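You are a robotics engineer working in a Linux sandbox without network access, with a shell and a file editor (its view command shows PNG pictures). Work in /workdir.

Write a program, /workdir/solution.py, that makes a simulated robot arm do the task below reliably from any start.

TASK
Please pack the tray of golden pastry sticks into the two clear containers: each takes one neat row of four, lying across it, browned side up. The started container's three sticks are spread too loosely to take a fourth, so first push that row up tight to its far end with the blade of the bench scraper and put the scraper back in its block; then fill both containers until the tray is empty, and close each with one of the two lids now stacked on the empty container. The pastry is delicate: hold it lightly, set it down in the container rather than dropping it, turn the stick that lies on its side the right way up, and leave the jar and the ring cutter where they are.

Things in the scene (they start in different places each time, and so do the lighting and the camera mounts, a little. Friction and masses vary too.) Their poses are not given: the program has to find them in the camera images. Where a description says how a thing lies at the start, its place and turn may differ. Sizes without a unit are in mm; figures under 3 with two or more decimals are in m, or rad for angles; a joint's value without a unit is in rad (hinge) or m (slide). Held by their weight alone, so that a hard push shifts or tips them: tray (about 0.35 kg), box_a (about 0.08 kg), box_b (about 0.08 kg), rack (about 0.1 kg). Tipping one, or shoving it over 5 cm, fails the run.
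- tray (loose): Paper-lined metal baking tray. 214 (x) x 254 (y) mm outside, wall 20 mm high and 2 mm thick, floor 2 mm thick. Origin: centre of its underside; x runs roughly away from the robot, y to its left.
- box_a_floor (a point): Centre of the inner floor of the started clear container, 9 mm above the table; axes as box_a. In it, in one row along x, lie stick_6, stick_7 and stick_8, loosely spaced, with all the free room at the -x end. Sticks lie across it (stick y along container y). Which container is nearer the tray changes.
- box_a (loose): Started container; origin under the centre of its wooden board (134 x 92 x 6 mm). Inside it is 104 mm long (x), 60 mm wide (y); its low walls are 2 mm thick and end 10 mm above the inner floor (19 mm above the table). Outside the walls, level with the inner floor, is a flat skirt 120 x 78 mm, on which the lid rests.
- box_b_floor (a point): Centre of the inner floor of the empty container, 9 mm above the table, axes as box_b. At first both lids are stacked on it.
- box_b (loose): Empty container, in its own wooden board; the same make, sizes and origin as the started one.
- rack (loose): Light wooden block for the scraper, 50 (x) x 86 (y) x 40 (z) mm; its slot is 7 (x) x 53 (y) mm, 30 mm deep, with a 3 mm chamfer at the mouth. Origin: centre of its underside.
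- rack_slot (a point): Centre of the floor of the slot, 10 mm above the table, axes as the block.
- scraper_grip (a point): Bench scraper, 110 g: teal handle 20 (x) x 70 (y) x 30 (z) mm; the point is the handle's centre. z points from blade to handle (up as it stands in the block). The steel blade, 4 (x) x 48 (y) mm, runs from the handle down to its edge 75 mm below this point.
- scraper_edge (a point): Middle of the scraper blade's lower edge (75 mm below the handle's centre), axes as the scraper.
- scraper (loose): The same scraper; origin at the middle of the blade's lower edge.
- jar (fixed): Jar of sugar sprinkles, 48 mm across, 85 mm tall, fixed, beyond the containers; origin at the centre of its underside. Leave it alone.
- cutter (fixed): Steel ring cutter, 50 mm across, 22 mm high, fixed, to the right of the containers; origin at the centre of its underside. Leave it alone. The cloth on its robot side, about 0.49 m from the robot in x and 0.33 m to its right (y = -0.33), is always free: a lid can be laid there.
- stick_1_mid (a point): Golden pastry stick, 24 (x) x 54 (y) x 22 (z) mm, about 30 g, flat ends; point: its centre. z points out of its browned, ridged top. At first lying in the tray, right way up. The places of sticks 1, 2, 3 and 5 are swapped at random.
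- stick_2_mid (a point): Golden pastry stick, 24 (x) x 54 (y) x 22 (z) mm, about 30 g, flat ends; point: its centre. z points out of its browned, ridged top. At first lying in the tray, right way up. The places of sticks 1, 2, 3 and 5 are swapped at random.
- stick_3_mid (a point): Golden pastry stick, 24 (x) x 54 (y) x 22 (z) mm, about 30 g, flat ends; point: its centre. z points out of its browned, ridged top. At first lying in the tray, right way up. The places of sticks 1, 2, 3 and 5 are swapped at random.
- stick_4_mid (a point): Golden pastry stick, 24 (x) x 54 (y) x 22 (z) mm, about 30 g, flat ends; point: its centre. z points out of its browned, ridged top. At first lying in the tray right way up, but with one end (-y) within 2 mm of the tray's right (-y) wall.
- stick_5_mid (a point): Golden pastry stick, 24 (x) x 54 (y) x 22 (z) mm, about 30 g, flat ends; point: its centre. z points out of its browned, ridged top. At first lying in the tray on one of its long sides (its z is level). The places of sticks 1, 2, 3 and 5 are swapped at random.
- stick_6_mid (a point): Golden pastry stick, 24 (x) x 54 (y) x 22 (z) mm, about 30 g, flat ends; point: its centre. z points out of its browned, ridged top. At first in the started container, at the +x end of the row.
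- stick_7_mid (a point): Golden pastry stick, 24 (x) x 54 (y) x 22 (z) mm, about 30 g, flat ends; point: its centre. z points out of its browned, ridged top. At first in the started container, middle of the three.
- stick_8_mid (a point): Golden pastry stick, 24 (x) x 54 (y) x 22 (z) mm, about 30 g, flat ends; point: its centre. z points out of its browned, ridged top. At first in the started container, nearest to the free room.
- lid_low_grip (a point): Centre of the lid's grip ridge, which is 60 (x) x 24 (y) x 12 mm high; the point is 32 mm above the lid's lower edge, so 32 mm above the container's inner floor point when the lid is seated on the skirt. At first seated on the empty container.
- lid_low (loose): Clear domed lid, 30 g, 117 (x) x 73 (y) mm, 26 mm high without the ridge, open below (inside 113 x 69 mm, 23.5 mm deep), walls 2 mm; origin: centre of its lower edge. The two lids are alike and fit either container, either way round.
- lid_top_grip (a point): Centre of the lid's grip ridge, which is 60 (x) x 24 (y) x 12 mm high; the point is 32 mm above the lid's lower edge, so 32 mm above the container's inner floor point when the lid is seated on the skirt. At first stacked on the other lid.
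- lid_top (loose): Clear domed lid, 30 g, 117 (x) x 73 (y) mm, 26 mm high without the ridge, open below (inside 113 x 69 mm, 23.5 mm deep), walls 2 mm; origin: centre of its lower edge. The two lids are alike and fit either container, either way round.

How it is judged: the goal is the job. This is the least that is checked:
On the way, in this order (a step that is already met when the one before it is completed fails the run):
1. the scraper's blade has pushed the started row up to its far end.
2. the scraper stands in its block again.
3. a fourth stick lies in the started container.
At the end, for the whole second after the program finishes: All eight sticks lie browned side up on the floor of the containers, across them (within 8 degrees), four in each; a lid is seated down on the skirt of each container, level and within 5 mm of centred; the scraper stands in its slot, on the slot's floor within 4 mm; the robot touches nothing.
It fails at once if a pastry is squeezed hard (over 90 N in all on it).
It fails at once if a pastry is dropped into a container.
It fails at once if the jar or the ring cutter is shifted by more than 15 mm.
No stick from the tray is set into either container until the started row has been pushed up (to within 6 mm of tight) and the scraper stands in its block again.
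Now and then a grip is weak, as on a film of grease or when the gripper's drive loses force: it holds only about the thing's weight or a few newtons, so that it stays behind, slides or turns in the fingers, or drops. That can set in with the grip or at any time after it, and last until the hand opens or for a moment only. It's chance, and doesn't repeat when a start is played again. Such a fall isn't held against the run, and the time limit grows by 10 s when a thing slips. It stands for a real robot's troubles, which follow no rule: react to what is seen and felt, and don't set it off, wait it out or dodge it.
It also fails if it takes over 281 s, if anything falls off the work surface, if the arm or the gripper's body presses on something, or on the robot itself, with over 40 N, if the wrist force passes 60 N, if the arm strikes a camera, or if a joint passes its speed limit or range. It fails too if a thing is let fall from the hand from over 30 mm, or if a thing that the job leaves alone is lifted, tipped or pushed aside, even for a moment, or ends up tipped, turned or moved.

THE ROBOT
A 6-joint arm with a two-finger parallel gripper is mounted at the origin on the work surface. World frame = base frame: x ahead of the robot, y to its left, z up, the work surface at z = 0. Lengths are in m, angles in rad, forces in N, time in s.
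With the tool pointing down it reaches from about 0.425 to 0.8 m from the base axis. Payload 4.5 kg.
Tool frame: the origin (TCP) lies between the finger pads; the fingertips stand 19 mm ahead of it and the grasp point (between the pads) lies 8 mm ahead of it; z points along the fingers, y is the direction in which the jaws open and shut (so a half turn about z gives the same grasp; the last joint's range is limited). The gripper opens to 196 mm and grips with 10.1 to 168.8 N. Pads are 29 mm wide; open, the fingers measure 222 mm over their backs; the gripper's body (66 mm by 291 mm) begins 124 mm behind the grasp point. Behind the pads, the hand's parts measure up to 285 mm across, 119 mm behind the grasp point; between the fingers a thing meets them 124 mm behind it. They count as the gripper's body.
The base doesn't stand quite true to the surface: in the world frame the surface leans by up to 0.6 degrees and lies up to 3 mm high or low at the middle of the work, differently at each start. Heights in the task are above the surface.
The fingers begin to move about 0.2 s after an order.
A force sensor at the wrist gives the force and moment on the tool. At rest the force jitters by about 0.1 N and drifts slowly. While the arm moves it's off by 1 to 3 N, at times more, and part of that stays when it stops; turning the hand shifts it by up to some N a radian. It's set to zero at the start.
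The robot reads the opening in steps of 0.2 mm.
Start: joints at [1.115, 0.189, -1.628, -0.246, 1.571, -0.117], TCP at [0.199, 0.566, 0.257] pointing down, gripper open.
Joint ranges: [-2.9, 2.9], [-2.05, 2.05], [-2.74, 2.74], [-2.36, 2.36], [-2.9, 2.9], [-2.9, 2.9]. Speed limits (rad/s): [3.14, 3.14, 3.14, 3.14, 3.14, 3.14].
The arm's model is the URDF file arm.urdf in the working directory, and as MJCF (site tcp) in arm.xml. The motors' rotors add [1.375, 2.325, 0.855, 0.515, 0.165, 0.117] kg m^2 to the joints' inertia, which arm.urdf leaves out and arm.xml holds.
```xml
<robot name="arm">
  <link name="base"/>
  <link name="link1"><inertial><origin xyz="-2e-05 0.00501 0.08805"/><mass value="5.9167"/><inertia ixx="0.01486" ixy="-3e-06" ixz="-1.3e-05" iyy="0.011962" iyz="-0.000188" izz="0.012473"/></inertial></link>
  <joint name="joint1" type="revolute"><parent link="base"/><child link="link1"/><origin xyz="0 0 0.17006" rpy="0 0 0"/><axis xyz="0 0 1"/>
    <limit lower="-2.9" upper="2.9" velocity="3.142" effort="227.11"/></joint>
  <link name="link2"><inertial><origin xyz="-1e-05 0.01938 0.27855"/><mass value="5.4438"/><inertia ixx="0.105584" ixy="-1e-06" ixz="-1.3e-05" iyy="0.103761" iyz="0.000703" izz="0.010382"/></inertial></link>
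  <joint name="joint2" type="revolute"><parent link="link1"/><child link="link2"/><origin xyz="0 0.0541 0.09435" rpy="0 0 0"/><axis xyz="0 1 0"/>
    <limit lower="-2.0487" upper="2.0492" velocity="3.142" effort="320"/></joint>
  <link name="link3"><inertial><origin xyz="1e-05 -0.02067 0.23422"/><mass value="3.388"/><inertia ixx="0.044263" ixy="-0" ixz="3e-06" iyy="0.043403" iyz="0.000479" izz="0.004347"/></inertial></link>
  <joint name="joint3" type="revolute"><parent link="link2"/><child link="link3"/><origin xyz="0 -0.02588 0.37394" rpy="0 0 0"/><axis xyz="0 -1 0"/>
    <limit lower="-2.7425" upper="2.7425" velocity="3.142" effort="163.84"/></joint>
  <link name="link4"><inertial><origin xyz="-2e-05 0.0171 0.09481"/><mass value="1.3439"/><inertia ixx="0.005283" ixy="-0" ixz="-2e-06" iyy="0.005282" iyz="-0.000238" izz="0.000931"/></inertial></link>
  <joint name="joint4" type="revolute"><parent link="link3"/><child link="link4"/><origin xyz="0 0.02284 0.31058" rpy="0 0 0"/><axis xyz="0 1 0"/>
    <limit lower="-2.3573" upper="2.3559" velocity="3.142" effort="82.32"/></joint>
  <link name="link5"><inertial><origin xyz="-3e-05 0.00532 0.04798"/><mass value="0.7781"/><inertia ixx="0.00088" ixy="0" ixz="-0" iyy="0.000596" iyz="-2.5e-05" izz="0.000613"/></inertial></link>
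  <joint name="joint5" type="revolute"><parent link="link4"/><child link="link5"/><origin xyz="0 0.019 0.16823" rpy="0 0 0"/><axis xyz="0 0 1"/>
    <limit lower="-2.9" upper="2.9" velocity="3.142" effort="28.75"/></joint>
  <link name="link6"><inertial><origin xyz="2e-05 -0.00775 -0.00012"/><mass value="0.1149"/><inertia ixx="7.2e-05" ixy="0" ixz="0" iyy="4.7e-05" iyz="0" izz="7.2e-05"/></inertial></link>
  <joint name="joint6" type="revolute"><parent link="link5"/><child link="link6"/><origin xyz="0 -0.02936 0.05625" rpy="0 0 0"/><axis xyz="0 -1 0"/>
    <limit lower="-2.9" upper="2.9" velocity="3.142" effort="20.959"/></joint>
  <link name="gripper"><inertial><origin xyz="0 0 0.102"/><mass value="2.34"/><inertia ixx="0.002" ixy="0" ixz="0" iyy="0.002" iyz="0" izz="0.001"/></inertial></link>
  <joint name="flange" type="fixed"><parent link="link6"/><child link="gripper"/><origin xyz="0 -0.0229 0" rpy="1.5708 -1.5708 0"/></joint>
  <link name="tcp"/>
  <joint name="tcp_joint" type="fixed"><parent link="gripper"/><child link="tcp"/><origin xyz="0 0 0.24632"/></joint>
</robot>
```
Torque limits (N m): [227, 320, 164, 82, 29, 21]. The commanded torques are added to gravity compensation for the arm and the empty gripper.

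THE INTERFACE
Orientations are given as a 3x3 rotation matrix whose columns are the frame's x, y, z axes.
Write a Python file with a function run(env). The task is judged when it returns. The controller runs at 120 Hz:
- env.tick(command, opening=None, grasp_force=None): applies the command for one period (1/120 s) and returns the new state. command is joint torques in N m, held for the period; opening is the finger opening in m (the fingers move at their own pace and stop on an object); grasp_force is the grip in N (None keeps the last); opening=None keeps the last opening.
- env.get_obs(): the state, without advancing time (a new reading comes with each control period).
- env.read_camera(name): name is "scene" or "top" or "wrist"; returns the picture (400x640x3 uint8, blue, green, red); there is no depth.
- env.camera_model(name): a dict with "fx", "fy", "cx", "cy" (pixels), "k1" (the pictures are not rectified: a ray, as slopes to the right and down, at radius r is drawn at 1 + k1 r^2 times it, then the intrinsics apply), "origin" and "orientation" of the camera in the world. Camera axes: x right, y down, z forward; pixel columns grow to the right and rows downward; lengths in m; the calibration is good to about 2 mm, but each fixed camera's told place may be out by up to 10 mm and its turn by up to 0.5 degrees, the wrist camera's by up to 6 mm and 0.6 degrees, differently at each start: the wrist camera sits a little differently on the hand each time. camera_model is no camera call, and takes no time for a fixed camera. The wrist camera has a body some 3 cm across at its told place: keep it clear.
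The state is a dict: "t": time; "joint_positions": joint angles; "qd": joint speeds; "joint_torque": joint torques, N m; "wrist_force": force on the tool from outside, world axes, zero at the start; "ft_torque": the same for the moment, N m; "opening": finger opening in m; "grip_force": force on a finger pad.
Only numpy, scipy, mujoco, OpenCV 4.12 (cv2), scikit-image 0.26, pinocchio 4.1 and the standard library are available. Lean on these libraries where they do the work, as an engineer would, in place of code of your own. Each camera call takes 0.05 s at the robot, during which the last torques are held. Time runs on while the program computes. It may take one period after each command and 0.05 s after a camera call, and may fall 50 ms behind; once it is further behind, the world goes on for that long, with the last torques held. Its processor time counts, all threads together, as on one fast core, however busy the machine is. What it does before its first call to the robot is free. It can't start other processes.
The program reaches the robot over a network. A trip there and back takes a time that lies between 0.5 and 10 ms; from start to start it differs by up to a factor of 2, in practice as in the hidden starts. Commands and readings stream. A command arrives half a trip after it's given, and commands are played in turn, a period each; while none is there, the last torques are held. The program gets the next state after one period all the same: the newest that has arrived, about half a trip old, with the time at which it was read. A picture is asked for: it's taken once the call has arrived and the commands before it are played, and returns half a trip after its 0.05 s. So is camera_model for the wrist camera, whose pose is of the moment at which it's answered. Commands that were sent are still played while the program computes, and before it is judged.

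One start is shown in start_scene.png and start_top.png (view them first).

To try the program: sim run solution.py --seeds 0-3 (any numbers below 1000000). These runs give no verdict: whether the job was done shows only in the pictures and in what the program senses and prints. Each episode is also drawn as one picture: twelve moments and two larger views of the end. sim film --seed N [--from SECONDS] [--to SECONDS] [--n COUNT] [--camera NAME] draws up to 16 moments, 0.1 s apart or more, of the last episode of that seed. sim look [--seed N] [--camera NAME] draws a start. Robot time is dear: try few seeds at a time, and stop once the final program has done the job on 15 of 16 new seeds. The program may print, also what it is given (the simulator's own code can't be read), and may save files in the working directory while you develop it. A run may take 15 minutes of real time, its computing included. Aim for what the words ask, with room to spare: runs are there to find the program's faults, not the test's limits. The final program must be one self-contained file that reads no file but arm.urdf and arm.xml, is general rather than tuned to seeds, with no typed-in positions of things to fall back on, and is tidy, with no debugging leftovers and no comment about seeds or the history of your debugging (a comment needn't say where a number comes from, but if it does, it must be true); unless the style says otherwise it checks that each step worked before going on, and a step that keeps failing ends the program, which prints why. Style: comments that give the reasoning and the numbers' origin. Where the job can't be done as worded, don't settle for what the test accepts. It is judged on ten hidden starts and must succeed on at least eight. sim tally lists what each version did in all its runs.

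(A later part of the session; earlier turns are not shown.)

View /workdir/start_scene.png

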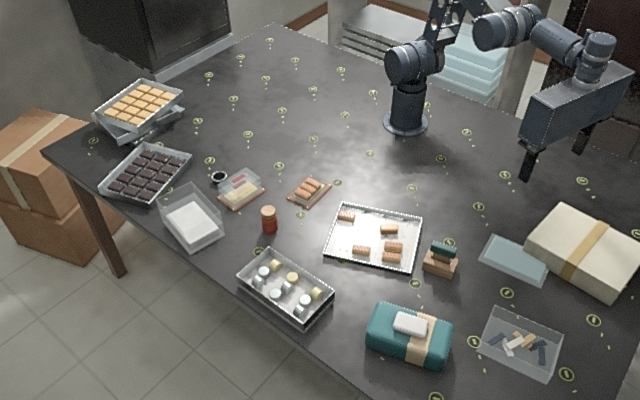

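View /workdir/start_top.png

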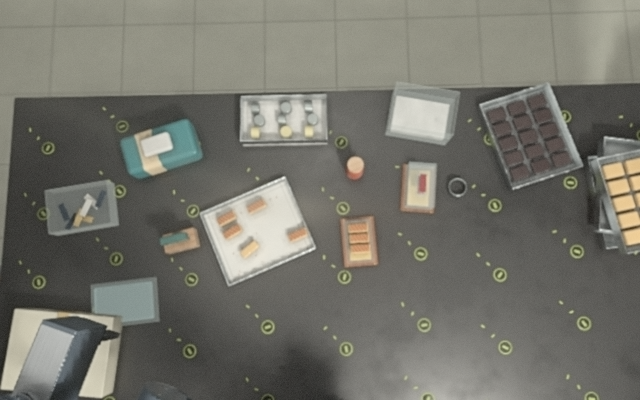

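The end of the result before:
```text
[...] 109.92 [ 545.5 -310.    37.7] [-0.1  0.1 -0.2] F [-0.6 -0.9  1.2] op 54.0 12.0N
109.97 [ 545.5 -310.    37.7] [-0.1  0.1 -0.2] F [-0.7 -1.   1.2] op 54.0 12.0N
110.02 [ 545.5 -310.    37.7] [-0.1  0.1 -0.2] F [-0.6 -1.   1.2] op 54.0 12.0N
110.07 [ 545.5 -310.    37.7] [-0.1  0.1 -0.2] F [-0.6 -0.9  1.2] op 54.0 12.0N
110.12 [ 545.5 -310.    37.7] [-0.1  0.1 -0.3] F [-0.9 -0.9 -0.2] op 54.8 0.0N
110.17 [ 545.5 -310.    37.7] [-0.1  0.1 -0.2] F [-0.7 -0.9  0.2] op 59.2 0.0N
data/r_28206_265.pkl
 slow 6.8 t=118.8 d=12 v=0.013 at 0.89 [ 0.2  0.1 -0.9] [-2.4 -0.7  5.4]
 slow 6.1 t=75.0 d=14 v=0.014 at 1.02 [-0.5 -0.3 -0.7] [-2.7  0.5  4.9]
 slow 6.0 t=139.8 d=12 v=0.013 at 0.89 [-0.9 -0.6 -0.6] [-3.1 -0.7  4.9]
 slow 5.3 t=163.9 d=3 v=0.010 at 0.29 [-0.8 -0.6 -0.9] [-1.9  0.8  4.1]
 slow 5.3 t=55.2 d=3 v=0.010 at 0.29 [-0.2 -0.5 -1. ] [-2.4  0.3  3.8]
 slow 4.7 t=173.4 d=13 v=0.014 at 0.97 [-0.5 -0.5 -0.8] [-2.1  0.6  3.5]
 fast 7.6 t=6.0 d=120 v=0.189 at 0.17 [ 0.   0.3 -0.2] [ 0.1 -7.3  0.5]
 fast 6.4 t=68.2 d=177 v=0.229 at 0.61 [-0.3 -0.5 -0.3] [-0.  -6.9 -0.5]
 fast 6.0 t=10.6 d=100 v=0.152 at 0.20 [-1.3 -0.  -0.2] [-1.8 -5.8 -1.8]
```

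```bash
cd /workdir && cat > dev/ends.py <<'E'
import sys,glob,os,cv2,numpy as np
rows=[]
for s in sys.argv[1:]:
    f=max(glob.glob('pics/film_*_%s.png'%s),key=os.path.getmtime); im=cv2.imread(f)[675:]
    w=cv2.resize(im[20:320,100:500],None,fx=1.5,fy=1.5,interpolation=cv2.INTER_CUBIC)
    t=cv2.resize(im[110:335,670:1150],None,fx=1.5,fy=2*0.75,interpolation=cv2.INTER_CUBIC)
    t=np.pad(t,((0,450-len(t)),(0,0),(0,0)))
    r=np.hstack([w,t]); cv2.putText(r,s,(610,440),0,1,(0,255,255),2); rows.append(r)
cv2.imwrite('m.png',np.vstack(rows))
E
python3 dev/ends.py 100 101 102
```

View /workdir/m.png

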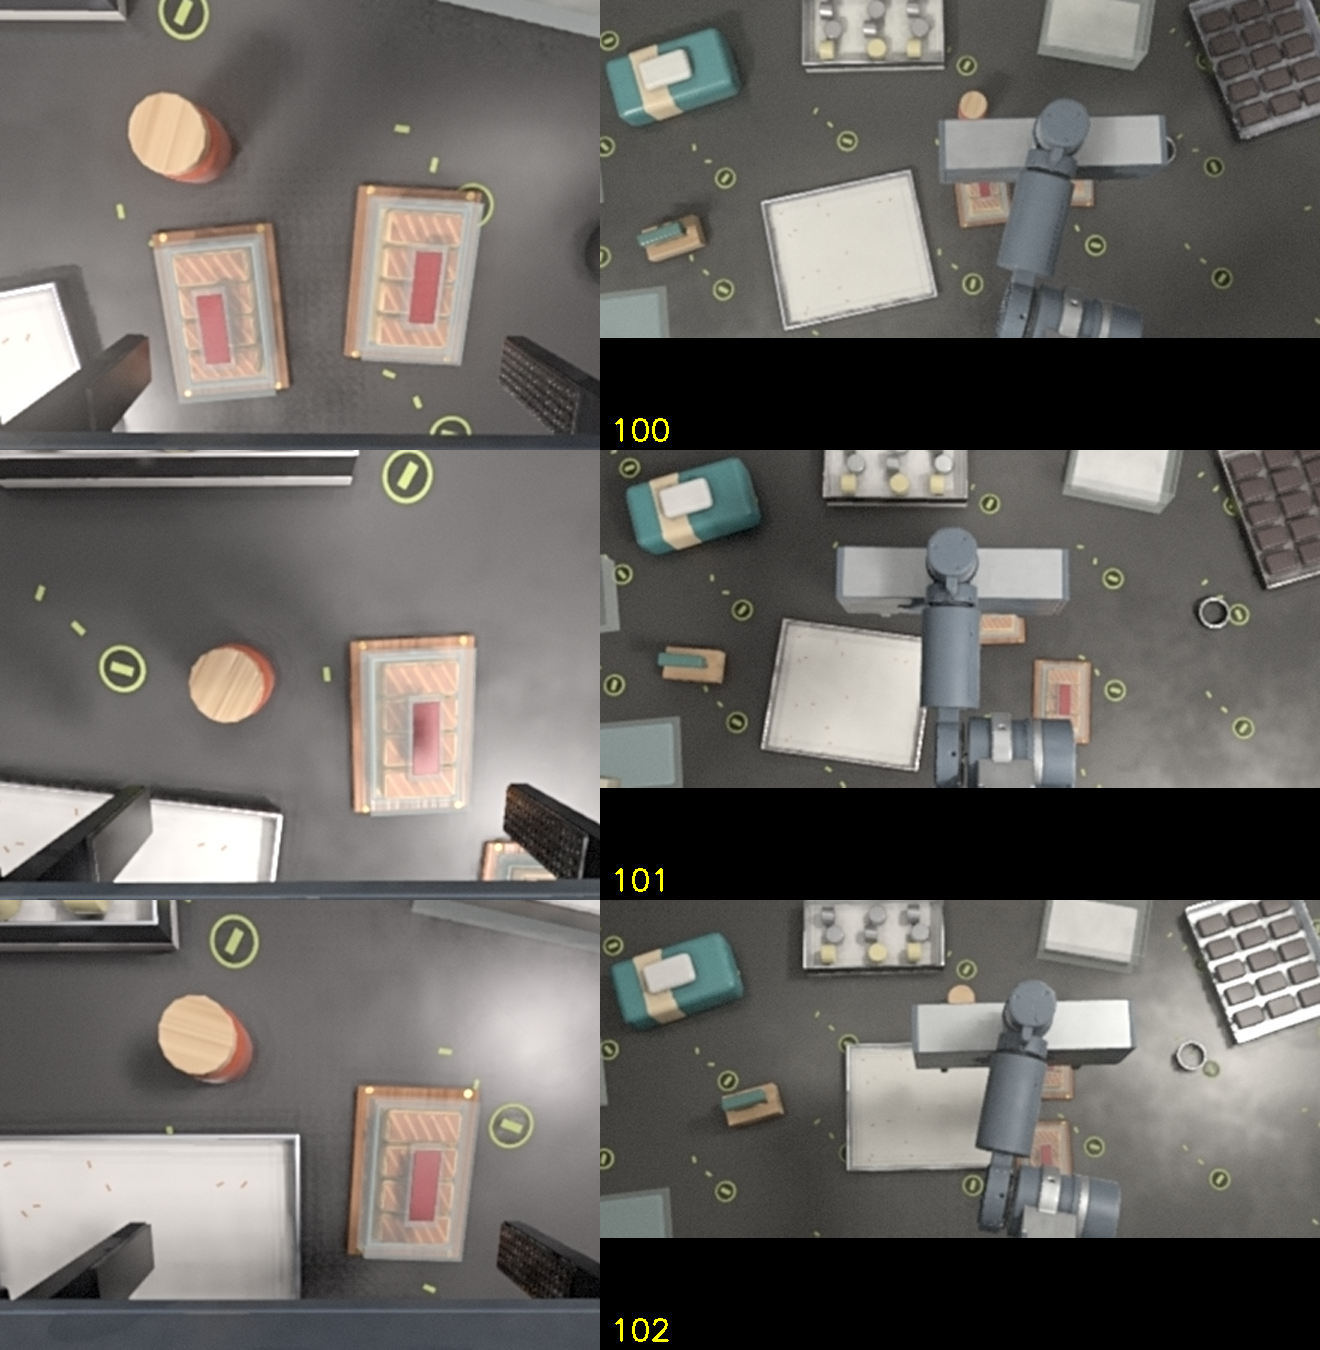

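```bash
cd /workdir && sim run solution.py --seeds 104-107; sim tally | tail -1
```

```text
seed 104: ran (166.97 s, 3.01 s of it while the program computed)
  peaks (forces smoothed over 0.04 s; joint_speed as a share of its limit): {'wrist_N': 6.51, 'joint_speed': 0.64}
  printed:
     11.5 s  calibrated to 0.23 mm
     38.5 s  the row is 0.1 mm from tight, the scraper stands in its block
     44.5 s  filling: the grip is weak
     60.0 s  a stick is packed, 4 in the row
     72.2 s  a lid is seated, 0.1 mm off centre
     94.4 s  a stick is packed, 1 in the row
    107.4 s  a stick is packed, 2 in the row
    116.4 s  a stick with its crust up is laid afresh
    127.7 s  a stick is packed, 3 in the row
    142.3 s  a stick with its dough up is laid afresh
    154.8 s  a stick is packed, 4 in the row
    165.5 s  a lid is seated, 0.1 mm off centre
    165.5 s  done
seed 105: ran (168.67 s, 3.08 s of it while the program computed)
  peaks (forces smoothed over 0.04 s; joint_speed as a share of its limit): {'wrist_N': 6.69, 'joint_speed': 0.64}
  printed:
     11.5 s  calibrated to 0.26 mm
     42.8 s  the row is 0.3 mm from tight, the scraper stands in its block
     55.0 s  a stick is packed, 4 in the row
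     66.3 s  a lid is seated, 0.1 mm off centre
     87.6 s  a stick is packed, 1 in the row
     97.4 s  a stick is packed, 2 in the row
    105.5 s  a stick with its crust up is laid afresh
    115.5 s  a stick is packed, 3 in the row
    129.2 s  a stick with its dough up is laid afresh
    137.2 s  filling: the hand bumped into something
    154.9 s  a stick is packed, 4 in the row
    167.2 s  a lid is seated, 0.5 mm off centre
    167.2 s  done
seed 106: ran (183.0 s, 3.46 s of it while the program computed)
  peaks (forces smoothed over 0.04 s; joint_speed as a share of its limit): {'wrist_N': 6.49, 'joint_speed': 0.64}
  printed:
     11.4 s  calibrated to 0.18 mm
     39.6 s  the row is 0.1 mm from tight, the scraper stands in its block
     45.4 s  filling: the grip is weak
     60.4 s  a stick is packed, 4 in the row
     71.3 s  a lid is seated, 0.0 mm off centre
     92.3 s  a stick is packed, 1 in the row
    103.2 s  a stick is packed, 2 in the row
    111.6 s  a stick with its crust up is laid afresh
    121.8 s  a stick is packed, 3 in the row
    131.5 s  a stick with its dough up is laid afresh
    141.1 s  filling: the grip is weak
    159.1 s  a stick with its dough up is laid afresh
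    170.7 s  a stick is packed, 4 in the row
    181.5 s  a lid is seated, 0.3 mm off centre
    181.5 s  done
seed 107: ran (170.28 s, 3.27 s of it while the program computed)
  peaks (forces smoothed over 0.04 s; joint_speed as a share of its limit): {'wrist_N': 6.71, 'joint_speed': 0.64}
  printed:
     11.6 s  calibrated to 0.34 mm
     39.5 s  the row is 0.0 mm from tight, the scraper stands in its block
     50.3 s  a stick is packed, 4 in the row
     57.0 s  closing the started container: the grip is weak
     71.6 s  a lid is seated, 0.3 mm off centre
     92.4 s  a stick is packed, 1 in the row
    102.8 s  a stick is packed, 2 in the row
    110.8 s  a stick with its crust up is laid afresh
    121.1 s  a stick is packed, 3 in the row
    130.4 s  a stick with its dough up is laid afresh
    145.2 s  a stick with its dough up is laid afresh
    156.8 s  a stick is packed, 4 in the row
    168.8 s  a lid is seated, 0.2 mm off centre
    168.8 s  done
seed 104 drawn, picture: /workdir/pics/film_28_104.png
seed 105 drawn, picture: /workdir/pics/film_28_105.png
seed 106 drawn, picture: /workdir/pics/film_28_106.png
seed 107 drawn, picture: /workdir/pics/film_28_107.png
4 run
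version 12, dev/wrap.py: 1 runs, on seeds 103; peak wrist force 7 N, highest fall 0 mm, largest shift of a thing to be left alone 0 mm
```

```bash
cd /workdir && sim tally | grep stands; sim film --seed 105 --from 134.6 --to 137.6 --n 16 --camera wrist
```

```text
version 11, solution.py as it stands: 8 runs, on seeds 100-107; peak wrist force 7 N, highest fall 0 mm, largest shift of a thing to be left alone 0 mm
picture: /workdir/pics/part_7_105.png
```

View /workdir/pics/part_7_105.png

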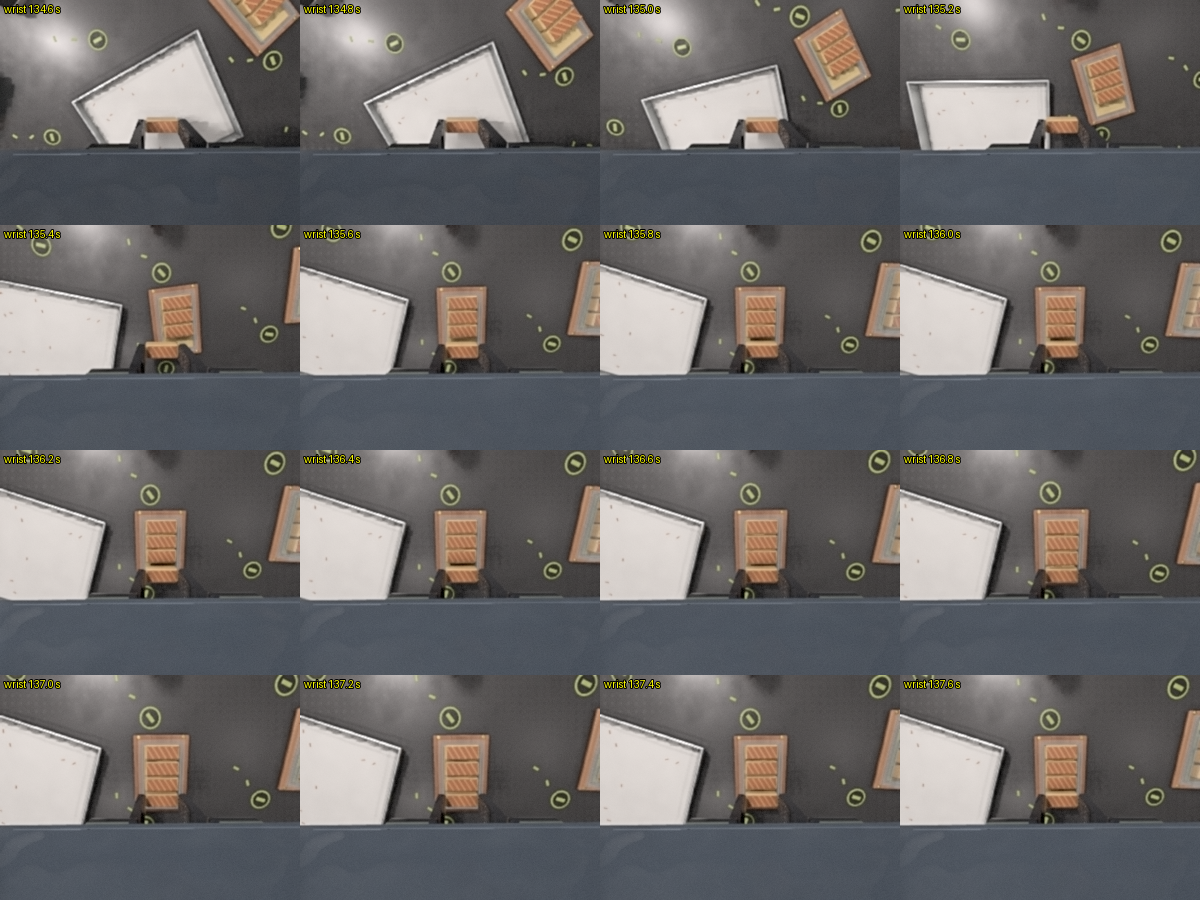

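```bash
cd /workdir && sim film --seed 105 --from 134.4 --to 134.8 --n 2 --camera wrist; sim film --seed 105 --from 135.2 --to 135.9 --n 2 --camera wrist;  sim film --seed 105 --from 136.95 --to 138.6 --n 2 --camera wrist; sim film --seed 105 --from 150.0 --to 150.6 --n 2 --camera wrist; python3 -c "
import cv2,glob,os,numpy as np
fs=sorted(glob.glob('pics/part_*_105.png'),key=os.path.getmtime)[-4:]
T=[]
for f in fs:
    im=cv2.imread(f)
    for x in (0,600): T.append(cv2.resize(im[205:305,x+265:x+385],None,fx=3,fy=3,interpolation=cv2.INTER_CUBIC))
cv2.imwrite('m.png',np.vstack([np.hstack(T[:4]),np.hstack(T[4:])]))"
```

View /workdir/m.png

```text
picture: /workdir/pics/part_8_105.png
picture: /workdir/pics/part_9_105.png
picture: /workdir/pics/part_10_105.png
picture: /workdir/pics/part_11_105.png
```

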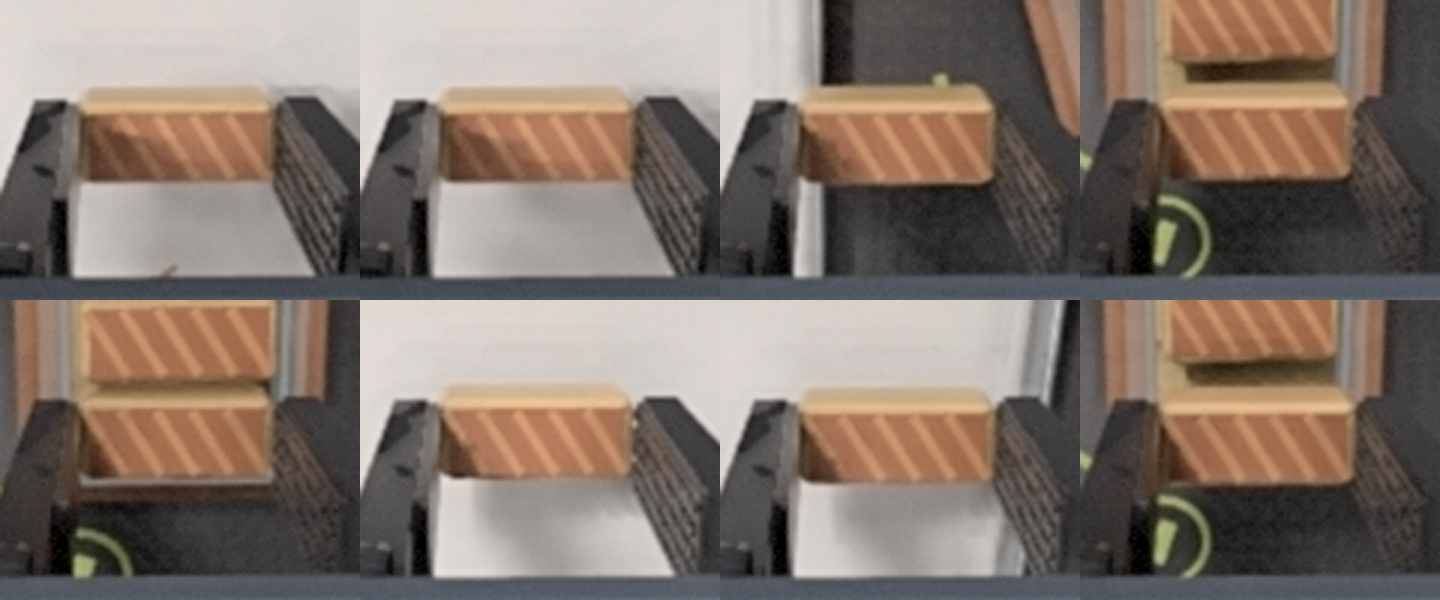

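```bash
cd /workdir && python3 dev/ends.py 104 105 106 107
```

View /workdir/m.png

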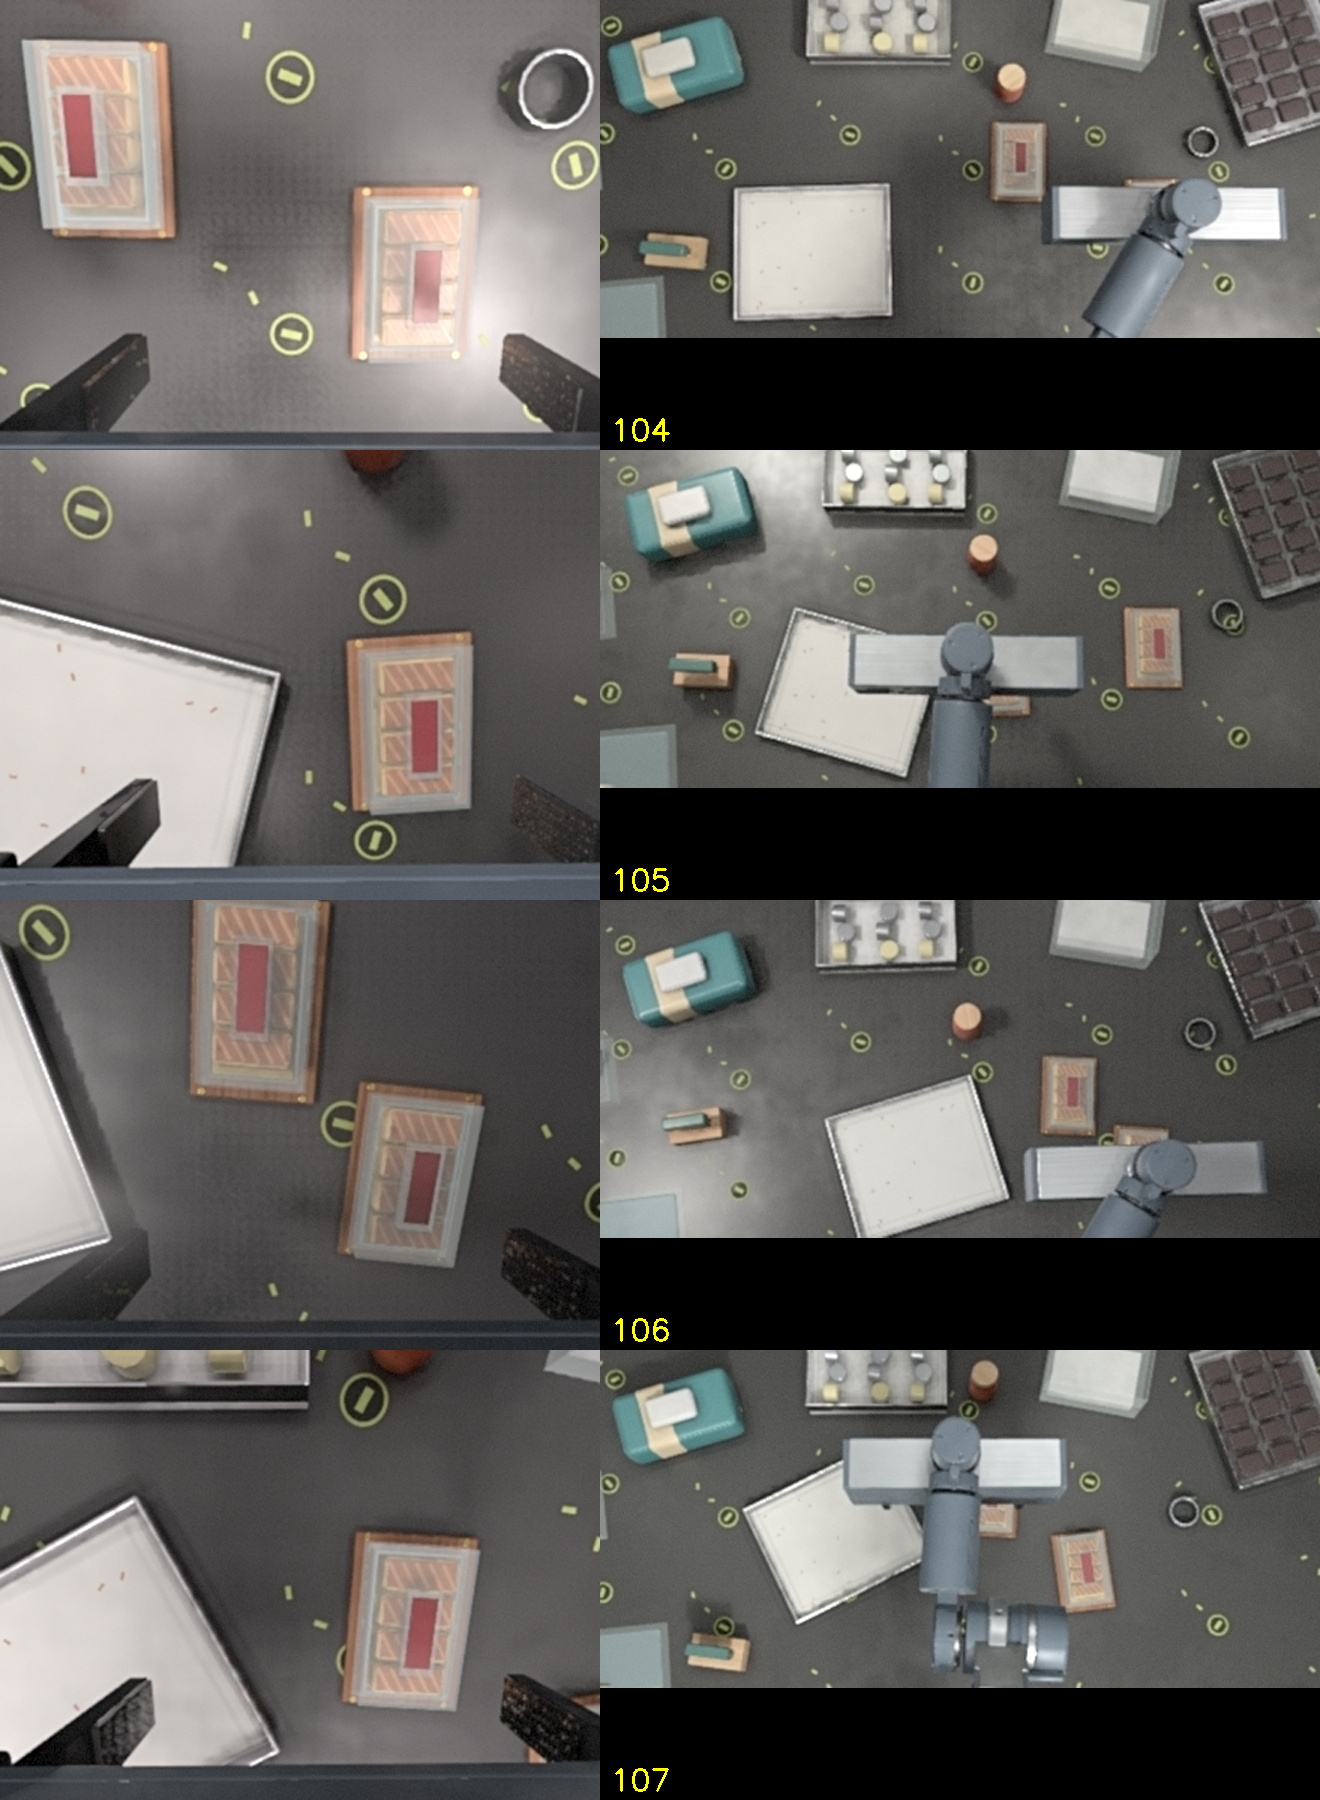

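```bash
cd /workdir && sim run solution.py --seeds 108-111; sim tally | grep stands; python3 dev/ends.py 108 109 110 111
```

```text
seed 108: ran (171.36 s, 3.21 s of it while the program computed)
  peaks (forces smoothed over 0.04 s; joint_speed as a share of its limit): {'wrist_N': 6.71, 'joint_speed': 0.64}
  printed:
     11.6 s  calibrated to 0.19 mm
     40.3 s  the row is 0.1 mm from tight, the scraper stands in its block
     51.9 s  a stick is packed, 4 in the row
     62.8 s  a lid is seated, 0.4 mm off centre
     83.7 s  a stick is packed, 1 in the row
     94.3 s  a stick is packed, 2 in the row
    102.7 s  a stick with its crust up is laid afresh
    109.0 s  filling: the grip is weak
    123.8 s  a stick is packed, 3 in the row
    133.3 s  a stick with its dough up is laid afresh
    145.9 s  a stick with its dough up is laid afresh
    157.9 s  a stick is packed, 4 in the row
    169.8 s  a lid is seated, 0.2 mm off centre
    169.8 s  done
seed 109: ran (159.7 s, 3.11 s of it while the program computed)
  peaks (forces smoothed over 0.04 s; joint_speed as a share of its limit): {'wrist_N': 6.71, 'joint_speed': 0.64}
  printed:
     11.6 s  calibrated to 0.20 mm
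     38.4 s  the row is -0.1 mm from tight, the scraper stands in its block
     48.7 s  a stick is packed, 4 in the row
     59.9 s  a lid is seated, 0.3 mm off centre
     81.3 s  a stick is packed, 1 in the row
     93.2 s  a stick is packed, 2 in the row
    101.7 s  a stick with its crust up is laid afresh
    112.6 s  a stick is packed, 3 in the row
    122.5 s  a stick with its dough up is laid afresh
    135.5 s  a stick with its dough up is laid afresh
    147.2 s  a stick is packed, 4 in the row
    158.2 s  a lid is seated, 0.2 mm off centre
    158.2 s  done
seed 110: ran (169.12 s, 3.2 s of it while the program computed)
  peaks (forces smoothed over 0.04 s; joint_speed as a share of its limit): {'wrist_N': 6.69, 'joint_speed': 0.64}
  printed:
     11.5 s  calibrated to 0.25 mm
     22.3 s  pushing the row up: the grip is weak
     48.9 s  the row is 0.3 mm from tight, the scraper stands in its block
     58.9 s  a stick is packed, 4 in the row
     70.4 s  a lid is seated, 0.2 mm off centre
     91.8 s  a stick is packed, 1 in the row
    102.6 s  a stick is packed, 2 in the row
    111.1 s  a stick with its crust up is laid afresh
    121.8 s  a stick is packed, 3 in the row
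    131.8 s  a stick with its dough up is laid afresh
    144.9 s  a stick with its dough up is laid afresh
    156.7 s  a stick is packed, 4 in the row
    167.6 s  a lid is seated, 0.2 mm off centre
    167.6 s  done
seed 111: ran (171.7 s, 3.36 s of it while the program computed)
  peaks (forces smoothed over 0.04 s; joint_speed as a share of its limit): {'wrist_N': 6.49, 'joint_speed': 0.64}
  printed:
     11.4 s  calibrated to 0.18 mm
     37.5 s  the row is 0.0 mm from tight, the scraper stands in its block
     47.9 s  a stick is packed, 4 in the row
     59.0 s  a lid is seated, 0.4 mm off centre
     80.3 s  a stick is packed, 1 in the row
     91.0 s  a stray stick is back in the tray
    101.7 s  a stick is packed, 1 in the row
    113.3 s  a stick is packed, 2 in the row
    122.2 s  a stick with its crust up is laid afresh
    133.4 s  a stick is packed, 3 in the row
    147.2 s  a stick with its dough up is laid afresh
    159.3 s  a stick is packed, 4 in the row
    170.2 s  a lid is seated, 0.3 mm off centre
    170.2 s  done
seed 108 drawn, picture: /workdir/pics/film_32_108.png
seed 109 drawn, picture: /workdir/pics/film_32_109.png
seed 110 drawn, picture: /workdir/pics/film_32_110.png
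seed 111 drawn, picture: /workdir/pics/film_32_111.png
4 run
version 11, solution.py as it stands: 12 runs, on seeds 100-111; peak wrist force 7 N, highest fall 0 mm, largest shift of a thing to be left alone 0 mm
```

View /workdir/m.png

```bash
cd /workdir && sim film --seed 111 --from 75 --to 81 --n 16 --camera wrist
```

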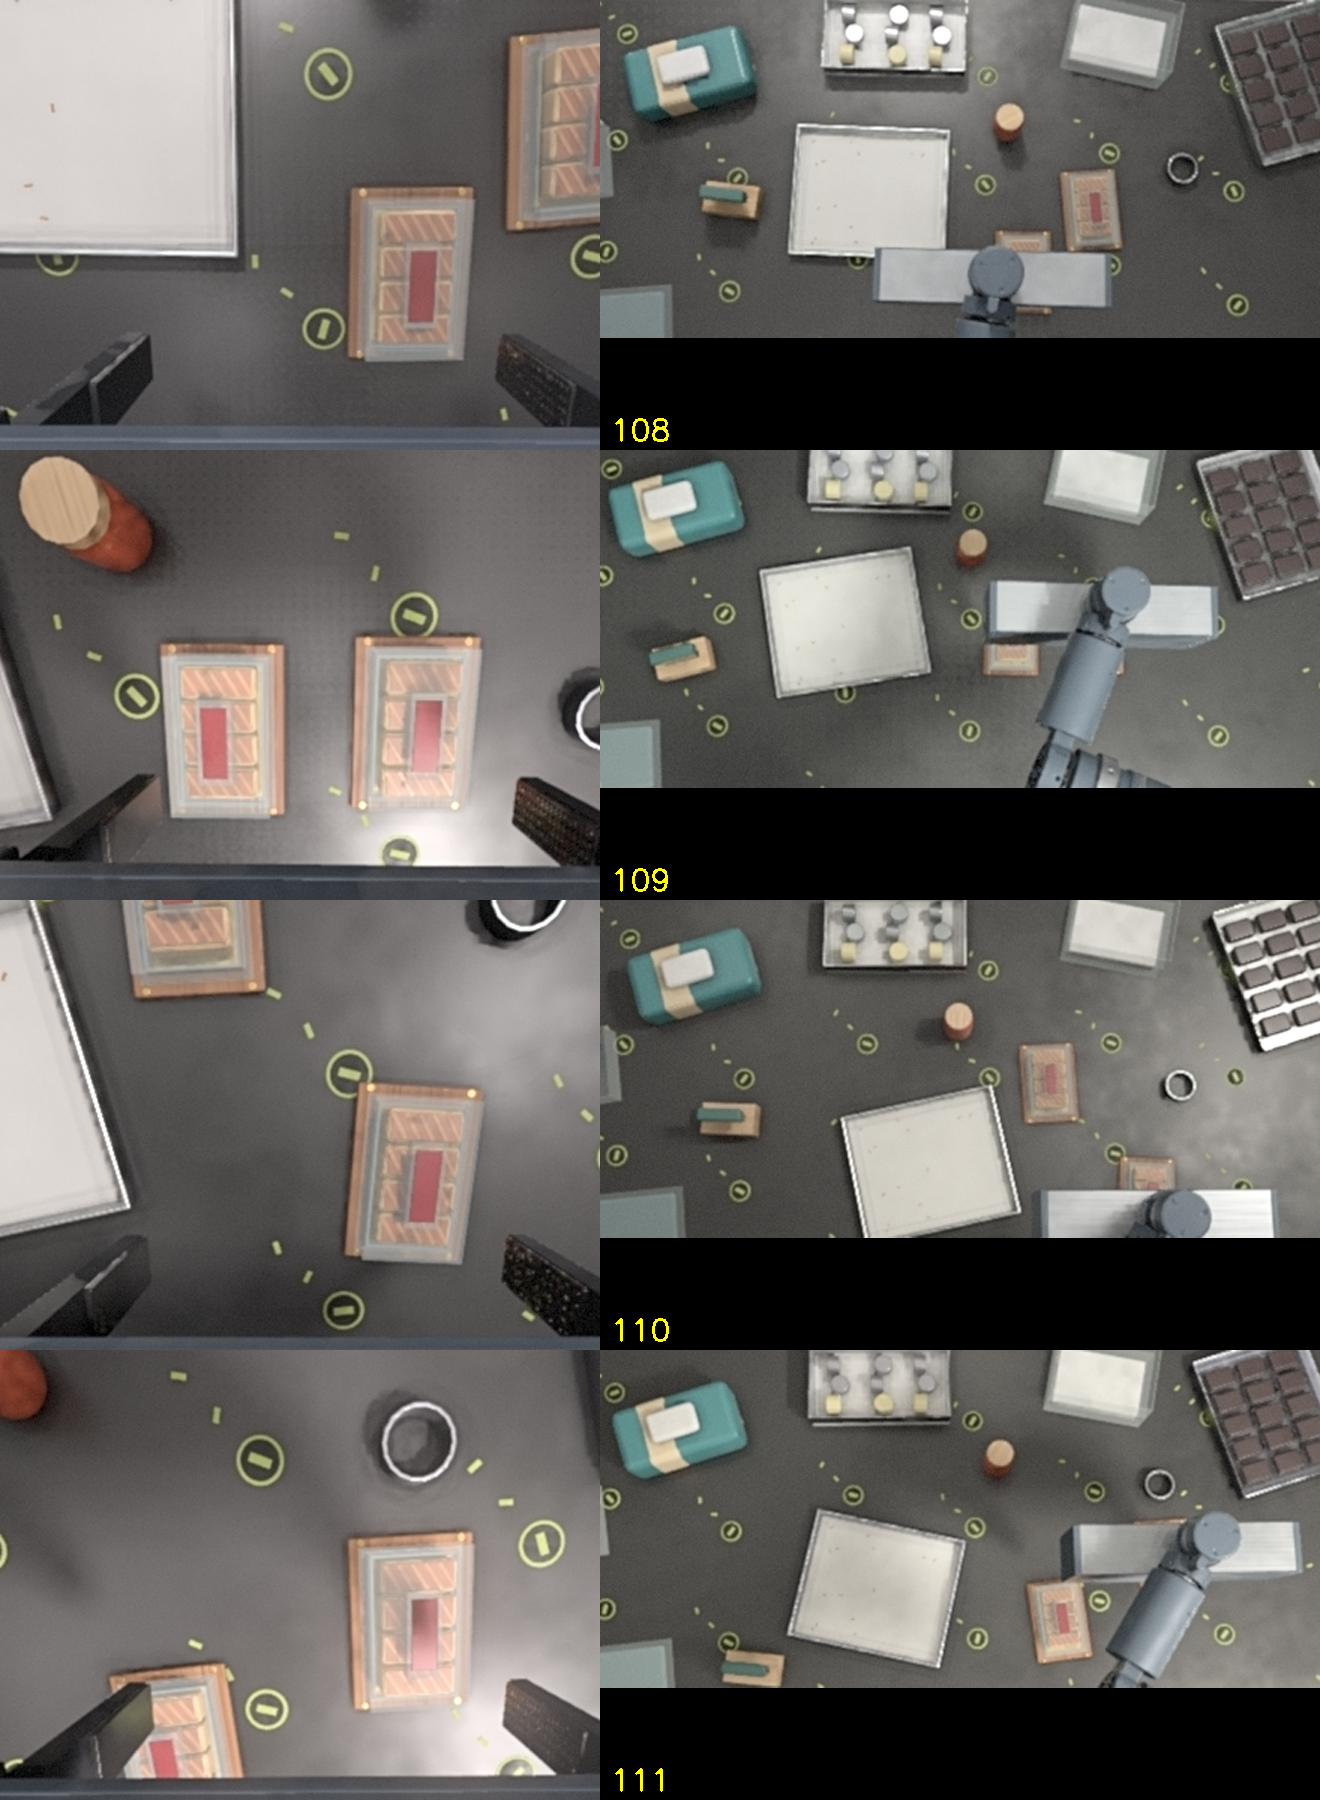

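```text
picture: /workdir/pics/part_12_111.png
```

View /workdir/pics/part_12_111.png

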